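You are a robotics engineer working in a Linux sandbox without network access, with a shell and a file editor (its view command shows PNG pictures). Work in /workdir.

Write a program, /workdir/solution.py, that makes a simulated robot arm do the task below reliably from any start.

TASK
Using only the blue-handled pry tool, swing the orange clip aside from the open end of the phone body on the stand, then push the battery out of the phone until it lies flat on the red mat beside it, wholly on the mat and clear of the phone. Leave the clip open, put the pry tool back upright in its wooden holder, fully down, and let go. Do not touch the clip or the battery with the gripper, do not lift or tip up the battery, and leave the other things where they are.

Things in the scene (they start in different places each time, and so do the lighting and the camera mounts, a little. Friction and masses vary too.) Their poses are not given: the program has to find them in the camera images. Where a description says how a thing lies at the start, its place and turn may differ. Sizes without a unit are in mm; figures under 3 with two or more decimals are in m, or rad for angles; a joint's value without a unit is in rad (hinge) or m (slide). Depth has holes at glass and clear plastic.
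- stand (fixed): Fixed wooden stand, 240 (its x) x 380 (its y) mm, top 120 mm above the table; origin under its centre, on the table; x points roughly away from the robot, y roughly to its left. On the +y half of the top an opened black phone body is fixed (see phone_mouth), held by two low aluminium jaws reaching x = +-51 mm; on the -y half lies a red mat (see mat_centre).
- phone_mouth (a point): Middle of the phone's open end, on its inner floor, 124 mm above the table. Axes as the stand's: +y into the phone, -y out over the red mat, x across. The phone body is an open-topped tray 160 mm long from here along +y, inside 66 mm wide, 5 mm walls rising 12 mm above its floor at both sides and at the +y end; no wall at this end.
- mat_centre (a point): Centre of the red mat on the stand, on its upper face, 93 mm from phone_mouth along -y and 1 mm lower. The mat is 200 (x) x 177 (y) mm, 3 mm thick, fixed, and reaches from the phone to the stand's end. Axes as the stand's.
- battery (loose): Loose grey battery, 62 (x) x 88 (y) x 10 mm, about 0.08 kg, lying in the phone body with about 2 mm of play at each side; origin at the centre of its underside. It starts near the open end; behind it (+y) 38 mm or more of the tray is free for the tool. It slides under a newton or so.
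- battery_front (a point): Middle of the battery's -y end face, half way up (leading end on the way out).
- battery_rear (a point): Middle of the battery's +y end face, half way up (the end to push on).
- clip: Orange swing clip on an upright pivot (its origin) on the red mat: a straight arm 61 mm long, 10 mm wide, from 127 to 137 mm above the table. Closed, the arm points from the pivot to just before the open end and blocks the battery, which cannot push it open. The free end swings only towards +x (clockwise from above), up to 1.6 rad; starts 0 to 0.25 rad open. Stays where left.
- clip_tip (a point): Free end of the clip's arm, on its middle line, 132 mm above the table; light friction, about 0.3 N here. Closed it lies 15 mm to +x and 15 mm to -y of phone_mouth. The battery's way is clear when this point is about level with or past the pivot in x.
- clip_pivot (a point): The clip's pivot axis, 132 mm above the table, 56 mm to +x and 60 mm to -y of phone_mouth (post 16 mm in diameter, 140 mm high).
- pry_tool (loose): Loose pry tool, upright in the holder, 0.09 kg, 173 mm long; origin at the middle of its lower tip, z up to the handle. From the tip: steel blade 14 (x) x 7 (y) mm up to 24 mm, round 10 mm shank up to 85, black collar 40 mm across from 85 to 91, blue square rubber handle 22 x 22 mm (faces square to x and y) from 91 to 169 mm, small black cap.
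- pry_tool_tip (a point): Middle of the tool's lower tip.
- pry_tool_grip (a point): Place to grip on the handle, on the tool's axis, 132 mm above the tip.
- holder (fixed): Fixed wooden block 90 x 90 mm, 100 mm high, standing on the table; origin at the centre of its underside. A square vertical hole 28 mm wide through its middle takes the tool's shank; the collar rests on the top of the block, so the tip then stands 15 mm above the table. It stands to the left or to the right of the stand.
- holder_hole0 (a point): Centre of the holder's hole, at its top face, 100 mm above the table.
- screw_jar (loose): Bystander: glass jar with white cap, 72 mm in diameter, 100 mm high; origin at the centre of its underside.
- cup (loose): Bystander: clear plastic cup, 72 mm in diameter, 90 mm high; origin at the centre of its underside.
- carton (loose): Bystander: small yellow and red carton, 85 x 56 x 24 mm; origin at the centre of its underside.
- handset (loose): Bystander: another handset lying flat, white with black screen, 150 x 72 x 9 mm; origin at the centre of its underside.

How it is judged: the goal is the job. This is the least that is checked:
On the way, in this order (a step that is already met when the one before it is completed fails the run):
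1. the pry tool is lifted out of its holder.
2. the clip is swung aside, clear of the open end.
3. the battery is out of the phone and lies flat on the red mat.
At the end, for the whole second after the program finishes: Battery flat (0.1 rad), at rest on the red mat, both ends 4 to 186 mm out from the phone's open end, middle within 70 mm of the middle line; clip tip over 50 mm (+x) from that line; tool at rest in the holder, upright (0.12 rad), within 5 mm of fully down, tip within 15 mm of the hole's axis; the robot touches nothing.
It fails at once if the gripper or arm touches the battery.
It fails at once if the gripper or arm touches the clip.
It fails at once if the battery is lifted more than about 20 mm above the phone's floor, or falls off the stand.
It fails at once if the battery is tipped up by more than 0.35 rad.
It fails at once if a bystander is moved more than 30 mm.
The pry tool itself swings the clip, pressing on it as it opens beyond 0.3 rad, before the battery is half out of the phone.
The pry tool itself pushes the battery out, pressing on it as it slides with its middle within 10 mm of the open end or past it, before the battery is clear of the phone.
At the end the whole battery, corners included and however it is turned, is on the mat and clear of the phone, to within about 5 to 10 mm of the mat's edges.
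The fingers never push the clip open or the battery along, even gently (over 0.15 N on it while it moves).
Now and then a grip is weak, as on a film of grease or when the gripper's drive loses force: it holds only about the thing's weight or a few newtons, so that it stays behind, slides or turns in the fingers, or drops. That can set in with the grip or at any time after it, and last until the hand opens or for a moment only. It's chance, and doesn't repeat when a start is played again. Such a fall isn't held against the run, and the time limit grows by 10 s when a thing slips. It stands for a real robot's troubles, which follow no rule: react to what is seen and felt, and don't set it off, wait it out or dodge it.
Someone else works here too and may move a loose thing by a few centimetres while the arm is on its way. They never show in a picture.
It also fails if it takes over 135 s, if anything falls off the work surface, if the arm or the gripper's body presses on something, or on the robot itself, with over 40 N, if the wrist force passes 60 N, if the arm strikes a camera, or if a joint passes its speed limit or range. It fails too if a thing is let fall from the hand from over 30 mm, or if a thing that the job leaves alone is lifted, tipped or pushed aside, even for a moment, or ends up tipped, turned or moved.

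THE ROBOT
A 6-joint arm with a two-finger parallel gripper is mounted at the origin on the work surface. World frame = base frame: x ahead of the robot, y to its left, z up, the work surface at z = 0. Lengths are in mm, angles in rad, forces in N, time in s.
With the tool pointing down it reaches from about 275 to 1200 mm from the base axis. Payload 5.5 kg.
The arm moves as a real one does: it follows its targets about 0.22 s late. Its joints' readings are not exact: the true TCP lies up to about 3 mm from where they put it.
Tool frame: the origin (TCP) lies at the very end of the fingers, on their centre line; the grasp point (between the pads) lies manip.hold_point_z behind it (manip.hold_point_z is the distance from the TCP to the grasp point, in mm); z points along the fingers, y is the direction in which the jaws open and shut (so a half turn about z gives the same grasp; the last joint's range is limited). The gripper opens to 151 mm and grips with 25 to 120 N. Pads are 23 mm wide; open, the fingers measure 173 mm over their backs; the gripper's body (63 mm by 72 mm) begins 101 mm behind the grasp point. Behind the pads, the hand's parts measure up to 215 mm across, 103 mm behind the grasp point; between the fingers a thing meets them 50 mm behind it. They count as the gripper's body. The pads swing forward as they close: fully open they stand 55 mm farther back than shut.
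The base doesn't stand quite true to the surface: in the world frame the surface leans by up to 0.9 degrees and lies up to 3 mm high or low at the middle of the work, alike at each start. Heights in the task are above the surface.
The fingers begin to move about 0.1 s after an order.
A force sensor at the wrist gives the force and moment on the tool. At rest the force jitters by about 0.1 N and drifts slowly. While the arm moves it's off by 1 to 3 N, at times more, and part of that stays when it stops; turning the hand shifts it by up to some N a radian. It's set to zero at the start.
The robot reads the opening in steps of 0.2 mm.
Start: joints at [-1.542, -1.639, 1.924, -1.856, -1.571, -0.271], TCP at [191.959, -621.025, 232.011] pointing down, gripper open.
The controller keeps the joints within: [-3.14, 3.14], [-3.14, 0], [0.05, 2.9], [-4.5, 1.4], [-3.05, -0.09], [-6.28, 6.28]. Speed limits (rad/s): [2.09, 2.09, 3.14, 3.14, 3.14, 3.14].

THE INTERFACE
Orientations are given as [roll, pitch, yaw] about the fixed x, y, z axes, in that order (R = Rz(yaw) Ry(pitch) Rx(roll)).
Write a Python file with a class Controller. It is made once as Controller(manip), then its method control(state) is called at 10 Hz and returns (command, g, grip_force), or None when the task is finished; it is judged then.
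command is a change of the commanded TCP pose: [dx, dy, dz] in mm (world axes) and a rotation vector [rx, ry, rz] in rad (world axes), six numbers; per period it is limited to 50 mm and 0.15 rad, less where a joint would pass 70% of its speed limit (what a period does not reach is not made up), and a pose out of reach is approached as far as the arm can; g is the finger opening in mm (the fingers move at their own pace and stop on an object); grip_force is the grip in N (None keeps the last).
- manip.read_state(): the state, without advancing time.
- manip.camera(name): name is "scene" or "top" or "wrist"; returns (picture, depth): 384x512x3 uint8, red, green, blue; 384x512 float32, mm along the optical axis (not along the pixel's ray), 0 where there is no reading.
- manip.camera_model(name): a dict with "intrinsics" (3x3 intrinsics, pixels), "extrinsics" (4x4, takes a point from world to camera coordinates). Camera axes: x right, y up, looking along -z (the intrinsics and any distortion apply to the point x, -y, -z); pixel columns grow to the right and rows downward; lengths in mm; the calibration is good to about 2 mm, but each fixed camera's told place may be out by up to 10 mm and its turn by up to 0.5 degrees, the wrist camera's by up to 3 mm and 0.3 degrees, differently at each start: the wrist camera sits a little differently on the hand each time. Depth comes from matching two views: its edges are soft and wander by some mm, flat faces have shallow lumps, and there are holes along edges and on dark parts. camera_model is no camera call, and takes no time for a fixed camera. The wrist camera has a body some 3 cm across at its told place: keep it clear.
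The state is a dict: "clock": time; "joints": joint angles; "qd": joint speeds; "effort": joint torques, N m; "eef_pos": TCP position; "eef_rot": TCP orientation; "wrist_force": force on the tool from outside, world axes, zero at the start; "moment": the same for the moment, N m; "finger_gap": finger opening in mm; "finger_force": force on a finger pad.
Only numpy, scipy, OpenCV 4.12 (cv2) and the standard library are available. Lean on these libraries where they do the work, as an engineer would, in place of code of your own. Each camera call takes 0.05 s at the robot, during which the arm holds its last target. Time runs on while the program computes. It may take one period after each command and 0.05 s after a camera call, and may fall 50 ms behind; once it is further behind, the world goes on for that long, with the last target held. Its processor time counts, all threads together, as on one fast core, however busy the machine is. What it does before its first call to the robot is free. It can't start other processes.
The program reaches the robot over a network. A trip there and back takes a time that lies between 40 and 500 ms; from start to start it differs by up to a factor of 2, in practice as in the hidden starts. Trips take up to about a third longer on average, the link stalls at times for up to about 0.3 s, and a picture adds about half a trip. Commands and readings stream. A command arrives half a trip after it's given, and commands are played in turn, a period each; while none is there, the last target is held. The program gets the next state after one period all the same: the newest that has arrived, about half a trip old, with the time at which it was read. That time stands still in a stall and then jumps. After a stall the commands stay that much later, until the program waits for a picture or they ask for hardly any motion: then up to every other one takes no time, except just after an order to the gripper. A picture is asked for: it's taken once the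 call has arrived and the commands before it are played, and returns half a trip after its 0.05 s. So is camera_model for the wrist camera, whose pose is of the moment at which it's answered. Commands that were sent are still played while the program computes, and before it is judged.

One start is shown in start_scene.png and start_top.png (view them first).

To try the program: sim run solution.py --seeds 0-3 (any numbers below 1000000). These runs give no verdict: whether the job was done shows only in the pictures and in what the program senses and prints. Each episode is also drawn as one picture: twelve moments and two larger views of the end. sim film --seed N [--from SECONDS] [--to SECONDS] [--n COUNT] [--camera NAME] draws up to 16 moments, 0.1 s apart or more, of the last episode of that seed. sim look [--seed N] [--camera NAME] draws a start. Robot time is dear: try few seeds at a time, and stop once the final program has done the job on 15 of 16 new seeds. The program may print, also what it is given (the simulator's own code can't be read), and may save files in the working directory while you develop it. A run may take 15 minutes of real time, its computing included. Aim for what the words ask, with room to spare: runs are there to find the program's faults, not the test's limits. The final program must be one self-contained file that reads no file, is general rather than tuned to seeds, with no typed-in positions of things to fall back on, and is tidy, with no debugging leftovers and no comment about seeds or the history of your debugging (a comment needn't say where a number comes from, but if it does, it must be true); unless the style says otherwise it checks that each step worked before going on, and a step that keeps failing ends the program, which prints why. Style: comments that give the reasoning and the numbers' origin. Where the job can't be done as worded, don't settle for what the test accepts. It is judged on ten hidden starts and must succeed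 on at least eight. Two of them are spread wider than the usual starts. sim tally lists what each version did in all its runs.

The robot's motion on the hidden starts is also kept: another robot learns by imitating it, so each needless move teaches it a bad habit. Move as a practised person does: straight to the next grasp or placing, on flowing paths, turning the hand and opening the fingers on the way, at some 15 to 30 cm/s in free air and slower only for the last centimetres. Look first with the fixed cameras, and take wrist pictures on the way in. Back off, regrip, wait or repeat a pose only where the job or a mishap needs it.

View /workdir/start_scene.png

View /workdir/start_top.png

```bash
cd /workdir; ls -la; sim --help; sim run --help; sim look --help; sim film --help; nproc; python3 -V
```

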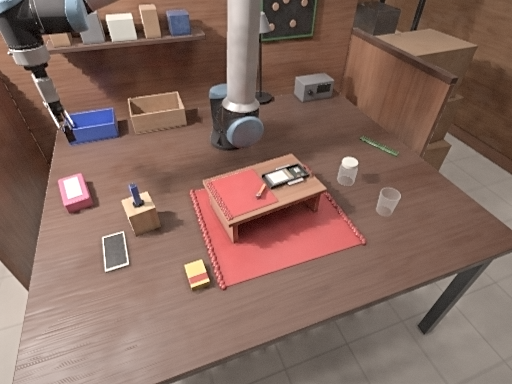

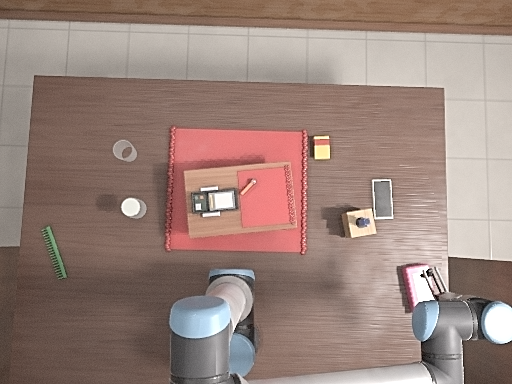

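```text
total 560
drwxr-xr-x  3 agent agent   4096 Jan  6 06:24 .
drwxr-xr-x 23 root  root    4096 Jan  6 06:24 ..
drwxr-xr-x  2 agent agent   4096 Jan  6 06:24 pics
-rw-r--r--  1 agent agent 274025 Jan  1  1970 start_scene.png
-rw-r--r--  1 agent agent 285926 Jan  1  1970 start_top.png
usage: sim [-h] {run,look,film,tally} ...

positional arguments:
  {run,look,film,tally}

options:
  -h, --help            show this help message and exit
usage: sim run [-h] [--seeds SEEDS] [--film] program

positional arguments:
  program

options:
  -h, --help     show this help message and exit
  --seeds SEEDS
  --film
usage: sim look [-h] [--seed SEED] [--camera CAMERA]

options:
  -h, --help       show this help message and exit
  --seed SEED
  --camera CAMERA
usage: sim film [-h] [--seed SEED] [--from START] [--to STOP] [--n N]
                [--camera CAMERA]

options:
  -h, --help       show this help message and exit
  --seed SEED
  --from START
  --to STOP
  --n N
  --camera CAMERA
4
Python 3.13.15
```

```bash
cd /workdir; mkdir -p data; cat > probe0.py <<'E'
import numpy as np, pickle, os, time
class Controller:
    def __init__(s, m):
        s.m=m; s.n=0
    def control(s, st):
        m=s.m
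        print(st, m.hold_point_z, [a for a in dir(m) if not a.startswith('_')])
        d={'st':st}
        for c in ('scene','top','wrist'):
            d[c]=(m.camera(c), m.camera_model(c)); print(c,d[c][1], m.read_state()['clock'])
        i=0
        while os.path.exists(f'data/p0_{i}.pkl'): i+=1
        pickle.dump(d,open(f'data/p0_{i}.pkl','wb'))
        return None
E
sim run probe0.py --seeds 0-1; ls data pics; python3 -c "import cv2,scipy,matplotlib"
```

```bash
cd /workdir; sim look --seed 2; sim look --seed 3 --camera top; sim look --seed 3 --camera wrist; sim tally
```

```text
seed 0: ran (3.36 s)
  peaks (forces smoothed over 0.04 s; joint_speed as a share of its limit): {'wrist_N': 0.04, 'joint_speed': 0.0}
  printed:
    {'clock': 0.0, 'joints': array([-1.54200713, -1.63870384,  1.92421373, -1.85629747, -1.57080088,
           -0.2710188 ]), 'qd': array([ 4.47358362e-04, -3.10616239e-04, -1.32704909e-03, -1.34251463e-04,
           -1.67538910e-03, -3.19589555e-05]), 'effort': array([-2.25877647e-01, -3.94905401e+01, -4.73162108e+01, -4.56233774e+00,
           -1.46496057e-02,  2.84266241e-03]), 'eef_pos': array([ 191.95385636, -621.01795927,  232.00380142]), 'eef_rot': array([ 3.14159061e+00,  9.65372586e-06, -1.27098834e+00]), 'wrist_force': array([0., 0., 0.]), 'moment': array([-6.73817462e-05, -9.48082696e-04,  5.73505083e-04]), 'finger_force': 0.0, 'finger_gap': 150.72} 18.0 ['Unreachable', 'camera', 'camera_model', 'hold_point_z', 'read_state']
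    scene {'intrinsics': array([[315.2983984 ,   0.        , 258.36386475],
           [  0.        , 315.2983984 , 192.18624541],
           [  0.        ,   0.        ,   1.        ]]), 'extrinsics': array([[ 3.62059635e-01,  9.32055995e-01,  1.35809952e-02,
            -1.33479835e+02],
           [-6.17242694e-01,  2.28800962e-01,  7.52769272e-01,
             2.59047032e+02],
           [ 6.98515768e-01, -2.80930138e-01,  6.58144346e-01,
            -1.58559893e+03],
           [ 0.00000000e+00,  0.00000000e+00,  0.00000000e+00,
             1.00000000e+00]])} 0.4083
    top {'intrinsics': array([[457.75645272,   0.        , 256.34026402],
           [  0.        , 457.75645272, 189.31792528],
           [  0.        ,   0.        ,   1.        ]]), 'extrinsics': array([[ 8.21400020e-03, -9.99948891e-01, -5.89447617e-03,
            -6.35166014e+01],
           [ 9.93886271e-01,  7.51487394e-03,  1.10152649e-01,
            -5.44387814e+02],
           [-1.10102723e-01, -6.76323283e-03,  9.93897202e-01,
            -1.68770218e+03],
           [ 0.00000000e+00,  0.00000000e+00,  0.00000000e+00,
             1.00000000e+00]])} 0.975
    wrist {'intrinsics': array([[286.8533297 ,   0.        , 255.53942579],
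           [  0.        , 286.8533297 , 191.59659106],
           [  0.        ,   0.        ,   1.        ]]), 'extrinsics': array([[-9.55259619e-01, -2.95768593e-01, -4.71830187e-06,
            -2.30768656e+01],
           [ 2.76508717e-01, -8.93049308e-01, -3.54973045e-01,
            -5.36557249e+02],
           [ 1.04985664e-01, -3.39092720e-01,  9.34876536e-01,
            -6.90330127e+02],
           [ 0.00000000e+00,  0.00000000e+00,  0.00000000e+00,
             1.00000000e+00]])} 1.8833
seed 1: ran (4.29 s)
  peaks (forces smoothed over 0.04 s; joint_speed as a share of its limit): {'wrist_N': 0.04, 'joint_speed': 0.0}
  printed:
    {'clock': 0.0, 'joints': array([-1.54199841, -1.63869584,  1.92420156, -1.85630615, -1.57079842,
           -0.27099572]), 'qd': array([-0.00021048,  0.00015311, -0.00118674,  0.00022207,  0.00015517,
            0.00079808]), 'effort': array([-2.24329495e-01, -3.94999017e+01, -4.73126774e+01, -4.56127752e+00,
           -6.76056807e-03,  6.63521122e-03]), 'eef_pos': array([ 191.96056832, -621.02695315,  232.00796277]), 'eef_rot': array([ 3.14158954e+00, -3.39455894e-06, -1.27100269e+00]), 'wrist_force': array([0., 0., 0.]), 'moment': array([0.01098882, 0.00732546, 0.00414071]), 'finger_force': 0.0, 'finger_gap': 150.72} 18.0 ['Unreachable', 'camera', 'camera_model', 'hold_point_z', 'read_state']
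    scene {'intrinsics': array([[315.2983984 ,   0.        , 258.36386475],
           [  0.        , 315.2983984 , 192.18624541],
           [  0.        ,   0.        ,   1.        ]]), 'extrinsics': array([[ 3.68800010e-01,  9.29487048e-01, -6.35462508e-03,
            -1.41577164e+02],
           [-6.36389673e-01,  2.57476572e-01,  7.27127224e-01,
             3.04696821e+02],
           [ 6.77491504e-01, -2.64120509e-01,  6.86473320e-01,
            -1.55802984e+03],
           [ 0.00000000e+00,  0.00000000e+00,  0.00000000e+00,
             1.00000000e+00]])} 0.55
    top {'intrinsics': array([[457.75645272,   0.        , 256.34026402],
           [  0.        , 457.75645272, 189.31792528],
           [  0.        ,   0.        ,   1.        ]]), 'extrinsics': array([[ 1.44089319e-02, -9.99859347e-01,  8.58308511e-03,
            -6.82906772e+01],
           [ 9.93400598e-01,  1.52916523e-02,  1.13672409e-01,
            -5.42174933e+02],
           [-1.13787670e-01,  6.88854389e-03,  9.93481210e-01,
            -1.66446863e+03],
           [ 0.00000000e+00,  0.00000000e+00,  0.00000000e+00,
             1.00000000e+00]])} 1.375
    wrist {'intrinsics': array([[286.8533297 ,   0.        , 255.53942579],
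           [  0.        , 286.8533297 , 191.59659106],
           [  0.        ,   0.        ,   1.        ]]), 'extrinsics': array([[-9.55259637e-01, -2.95768534e-01, -4.74044957e-06,
            -2.30759039e+01],
           [ 2.76508681e-01, -8.93049360e-01, -3.54972941e-01,
            -5.36557801e+02],
           [ 1.04985593e-01, -3.39092634e-01,  9.34876575e-01,
            -6.90328935e+02],
           [ 0.00000000e+00,  0.00000000e+00,  0.00000000e+00,
             1.00000000e+00]])} 2.7417
2 run
data:
p0_0.pkl
p0_1.pkl

pics:
Traceback (most recent call last):
  File "<string>", line 1, in <module>
    import cv2,scipy,matplotlib
ModuleNotFoundError: No module named 'matplotlib'
```

```text
picture: /workdir/pics/look_1.png
picture: /workdir/pics/look_2.png
picture: /workdir/pics/look_3.png
version 1, probe0.py: 2 runs, on seeds 0-1; peak wrist force 0 N, highest fall 0 mm, largest shift of a thing to be left alone 0 mm
The program as it stands hasn't run.
```

```bash
cd /workdir; cat > v0.py <<'E'
import pickle,numpy as np,cv2
for i in range(2):
    d=pickle.load(open(f'data/p0_{i}.pkl','rb'))
    rows=[]
    for c in ('scene','top','wrist'):
        (im,dp),m=d[c]
        v=cv2.applyColorMap(np.clip((dp-dp[dp>0].min())/(np.percentile(dp,90)-dp[dp>0].min())*255,0,255).astype(np.uint8),cv2.COLORMAP_JET); v[dp==0]=0
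        rows.append(np.vstack([im[...,::-1],v]))
        print(c,np.linalg.inv(m['extrinsics'])[:3,3])
    cv2.imwrite(f'pics/a{i}.png',np.hstack(rows))
E
python3 v0.py
```

View /workdir/pics/a0.png

View /workdir/pics/a1.png

View /workdir/pics/look_1.png

View /workdir/pics/look_2.png

```text
scene [1315.78839953 -380.30205394  850.36311116]
top [ 355.7606946   -70.83667211 1736.99383411]
wrist [ 198.79312571 -720.08341274  454.90996841]
scene [1301.67154651 -358.3657872   847.09289081]
top [ 350.18489097  -48.5245561  1715.83478291]
wrist [ 198.79400304 -720.08318391  454.90873997]
```

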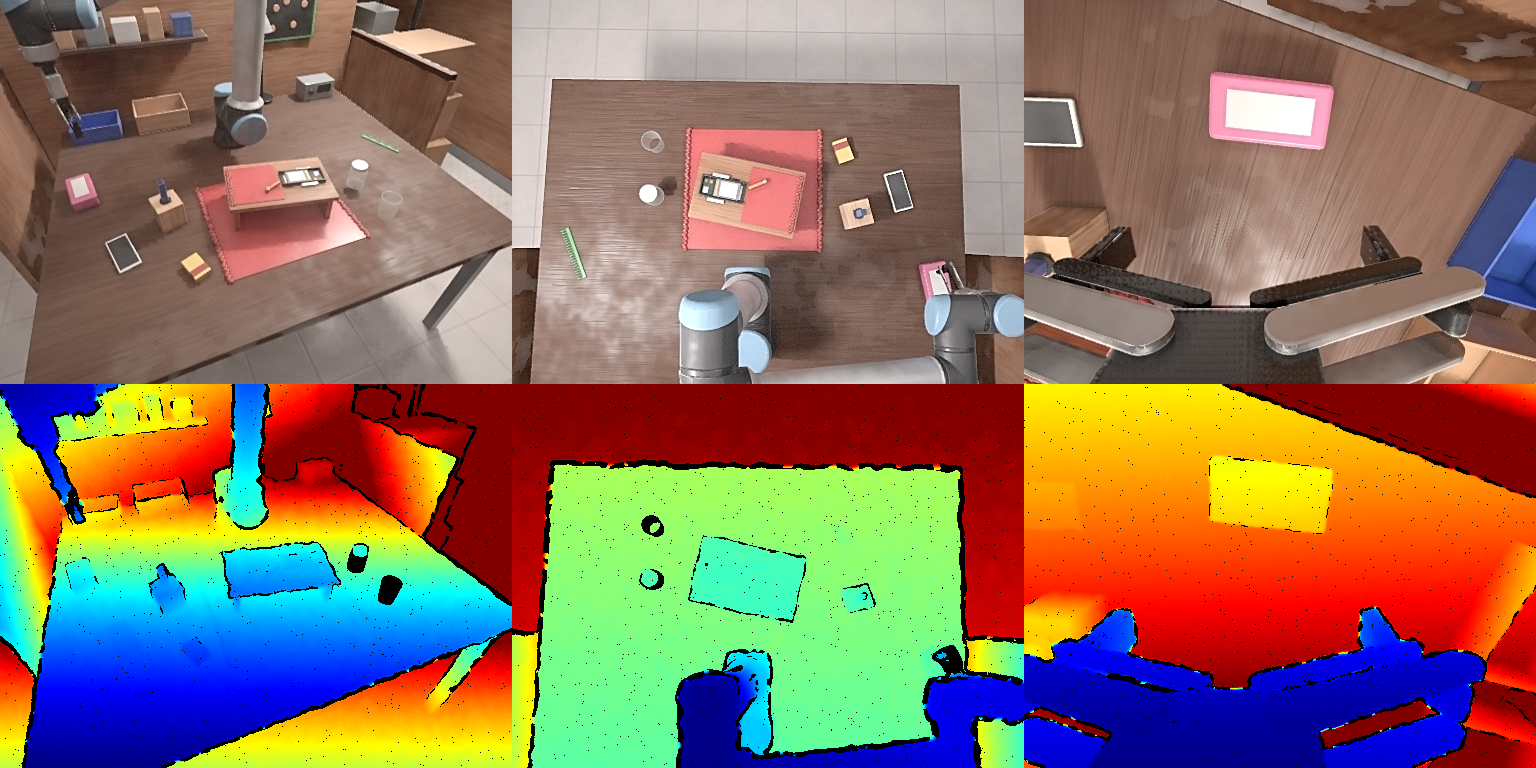

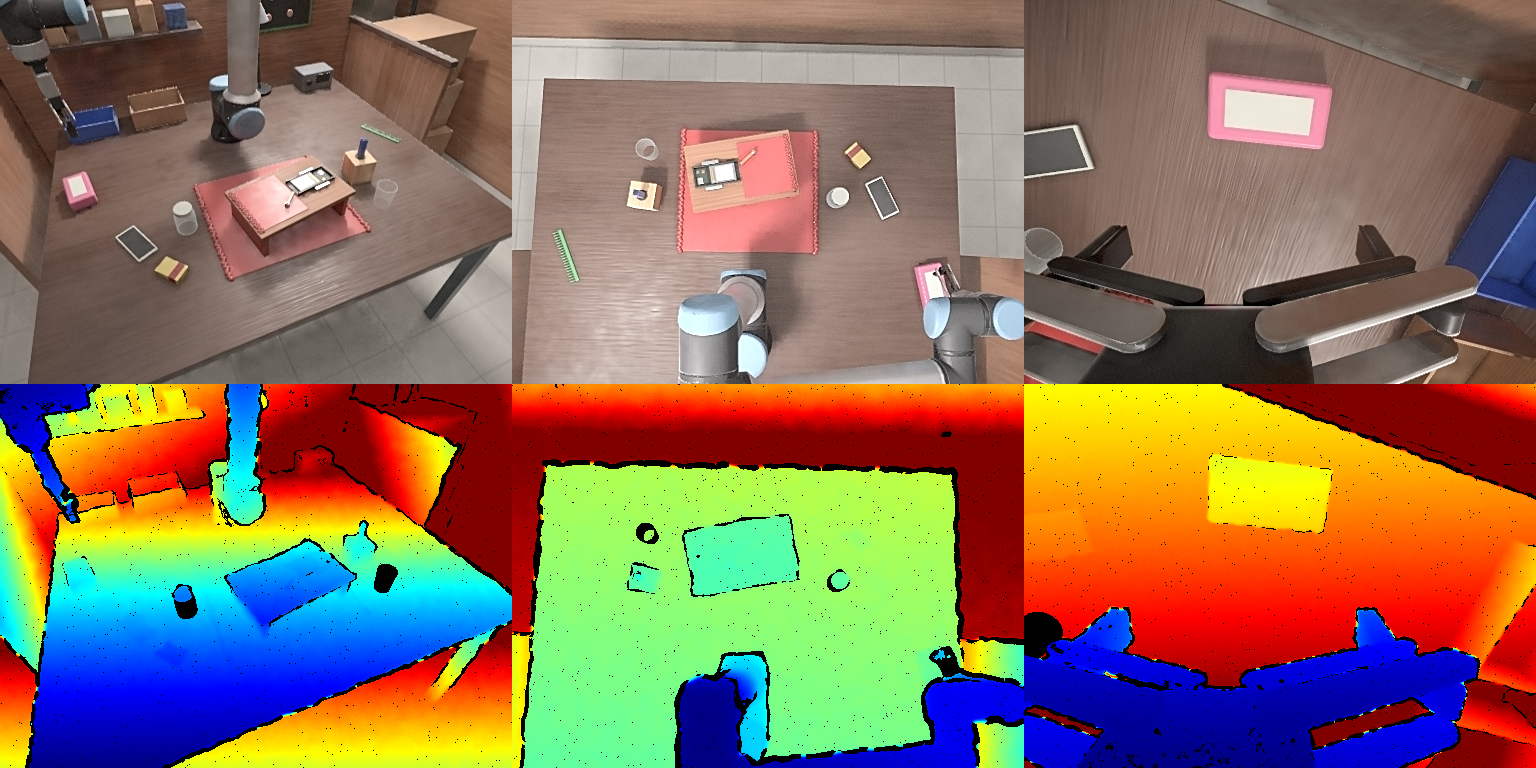

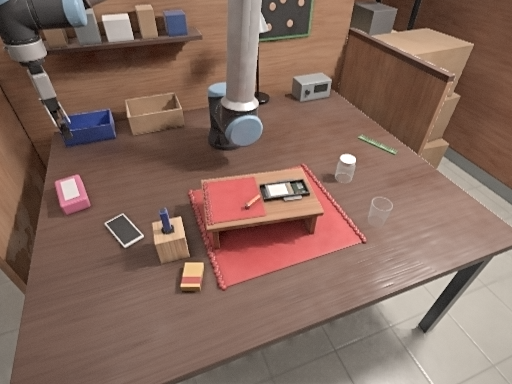

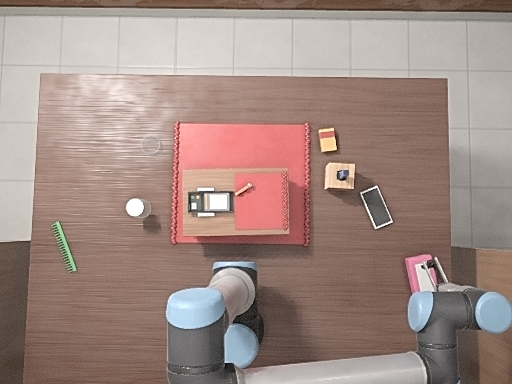

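```bash
cd /workdir; cat > base.py <<'E'
import numpy as np, cv2
from scipy.spatial.transform import Rotation as Rot
def cloud(depth,K,T):
    v,u=np.indices(depth.shape)
    c=np.stack([(u-K[0,2])/K[0,0]*depth,-(v-K[1,2])/K[1,1]*depth,-depth],-1)
    return c@T[:3,:3].T+T[:3,3]
def coarse(im,dp,m):
    P=cloud(dp,m['intrinsics'],np.linalg.inv(m['extrinsics']))
    ok=(dp>0)&(P[...,0]>250)&(P[...,0]<1000)&(abs(P[...,1])<750)
    q=P[ok&(abs(P[...,2])<45)][::7]; keep=np.ones(len(q),bool)
    for tol in (15,8,5,4):
        c=np.linalg.lstsq(np.c_[q[keep,:2],np.ones(keep.sum())],q[keep,2],rcond=None)[0]
        keep=abs(q[:,:2]@c[:2]+c[2]-q[:,2])<tol
    h=P[...,2]-P[...,:2]@c[:2]-c[2]
    n,lab,stt,_=cv2.connectedComponentsWithStats((ok&(h>80)&(h<200)).astype(np.uint8))
    out=[]
    for i in range(1,n):
        if stt[i,4]<60: continue
        k=lab==i
        r=cv2.minAreaRect(P[k][:,:2].astype(np.float32))
        px=im[k].astype(float)
        out.append((r,np.median(h[k]),np.median(px,0),((px[:,2]>px[:,0]+15)).sum(),k.sum()))
    return c,out
if __name__=='__main__':
    import pickle
    for i in range(2):
        d=pickle.load(open(f'data/p0_{i}.pkl','rb'))
        for cam in('top','scene'):
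            (im,dp),m=d[cam]; c,o=coarse(im,dp,m); print(cam,c)
            for x in o: print('  ',np.round(x[0][0]),np.round(x[0][1]),round(x[0][2],1),*x[1:])
E
python3 base.py
cat > probe1.py <<'E'
exec(open('/workdir/base.py').read().split("if __name__")[0])
import pickle,os
class Controller:
    def __init__(s,m): s.m=m; s.g=None; s.log=[]; s.pics=[]
    def control(s,st):
        s.st=st
        if s.g is None: s.g=s.run()
        c=next(s.g,None); s.log.append((st,None if c is None else s.p.copy()))
        if c is None:
            i=0
            while os.path.exists(f'data/p1_{i}.pkl'): i+=1
            pickle.dump((s.log,s.pics),open(f'data/p1_{i}.pkl','wb'))
        return c
    def go(s,p,yaw,g):
        p0,y0=s.p.copy(),s.yaw; n=int(np.linalg.norm(p-p0)/25)+8
        for i in range(1,n+1):
            f=.5-.5*np.cos(np.pi*i/n); q=p0+(p-p0)*f; y=y0+(yaw-y0)*f
            d=np.r_[q-s.p,0,0,y-s.yaw]; s.p,s.yaw=q,y
            yield d,g,None
        for i in range(8): yield np.zeros(6),g,None
        s.pics.append((s.m.camera('wrist'),s.m.read_state(),s.m.camera_model('wrist')))
    def run(s):
        s.p=s.st['eef_pos'].copy(); s.yaw=s.st['eef_rot'][2]
        im,dp=s.m.camera('top'); m=s.m.camera_model('top'); s.pics.append(((im,dp),s.st,m))
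        c,o=coarse(im,dp,m)
        stand=max(o,key=lambda x:x[4]); hold=max([x for x in o if x[4]<900 and x[0][0][0]>330],key=lambda x:x[3])
        print(stand,hold)
        h=np.array(hold[0][0]); t=np.array(stand[0][0])
        yield from s.go(np.r_[h,250],0,55)
        yield from s.go(np.r_[h+[-20,0],215],0,55)
        yield from s.go(np.r_[t+[10,-45],275],0,22)
        yield from s.go(np.r_[t+[0,110],275],0,22)
E
sim run probe1.py --seeds 4-5
```

```text
top [-0.00457551  0.00596928  0.60465315]
   [521.  19.] [387. 245.] 77.5 122.80895774780218 [235. 141. 136.] 0 6793
   [516. 373.] [62. 55.] 63.4 98.06700019665566 [255. 255. 255.] 0 213
   [ 453. -382.] [ 80. 100.] 14.4 99.86291850942146 [234. 200. 178.] 41 534
scene [-4.43900963e-03  1.21390084e-02  8.39780535e+00]
   [257.   0.] [ 14. 125.] 0.2 175.28575207787162 [96. 86. 88.] 0 293
   [493.  28.] [394. 292.] 79.8 121.75214265008584 [227. 136. 130.] 0 4513
   [507. 383.] [52. 87.] 55.1 96.551493788148 [255. 255. 255.] 0 145
   [ 425. -384.] [153.  93.] 9.2 98.88457445726924 [188. 159. 137.] 12 613
top [-3.58353998e-03  1.21307829e-02 -8.10455202e+00]
   [605.  39.] [245. 390.] 10.9 122.92845318512175 [242. 150. 146.] 0 6859
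   [515. 389.] [95. 82.] 78.9 100.39278143802343 [255. 233. 199.] 19 527
   [ 517. -315.] [58. 61.] 5.3 99.57343774131644 [232. 230. 222.] 0 225
scene [ 2.15041216e-03  9.48517253e-03 -8.67233011e+00]
   [264.   0.] [ 25. 139.] 2.8 169.72912572599654 [82. 76. 80.] 0 400
   [496. 380.] [ 95. 160.] 79.5 99.83250279253006 [150. 116. 104.] 44 459
   [600.  34.] [276. 406.] 8.4 122.05857603572774 [225. 178. 163.] 0 5557
   [ 523. -333.] [79. 51.] 3.4 98.35949249504881 [207.  203.5 193. ] 0 210
seed 4: ran (19.25 s)
  peaks (forces smoothed over 0.04 s; joint_speed as a share of its limit): {'wrist_N': 2.06, 'joint_speed': 0.51}
  printed:
    (((477.9161071777344, -4.3350067138671875), (385.5558166503906, 244.38583374023438), 79.79830169677734), np.float64(121.1949274053259), array([228., 148., 142.]), np.int64(0), np.int64(6869)) (((414.3275451660156, 406.7600402832031), (85.2302017211914, 85.36615753173828), 85.67118835449219), np.float64(97.63616932375388), array([253., 221., 193.]), np.int64(30), np.int64(473))
seed 5: ran (20.82 s)
  peaks (forces smoothed over 0.04 s; joint_speed as a share of its limit): {'wrist_N': 1.05, 'joint_speed': 0.49}
  printed:
    (((620.9539184570312, -48.686126708984375), (387.88165283203125, 245.93597412109375), 84.98536682128906), np.float64(121.35443605942342), array([239., 152., 143.]), np.int64(0), np.int64(6648)) (((449.2498779296875, 396.4429626464844), (99.73676300048828, 80.40682983398438), 84.28651428222656), np.float64(103.44256977169675), array([255., 238., 209.]), np.int64(32), np.int64(551))
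seed 4 drawn, picture: /workdir/pics/film_4_4.png
seed 5 drawn, picture: /workdir/pics/film_4_5.png
2 run
```

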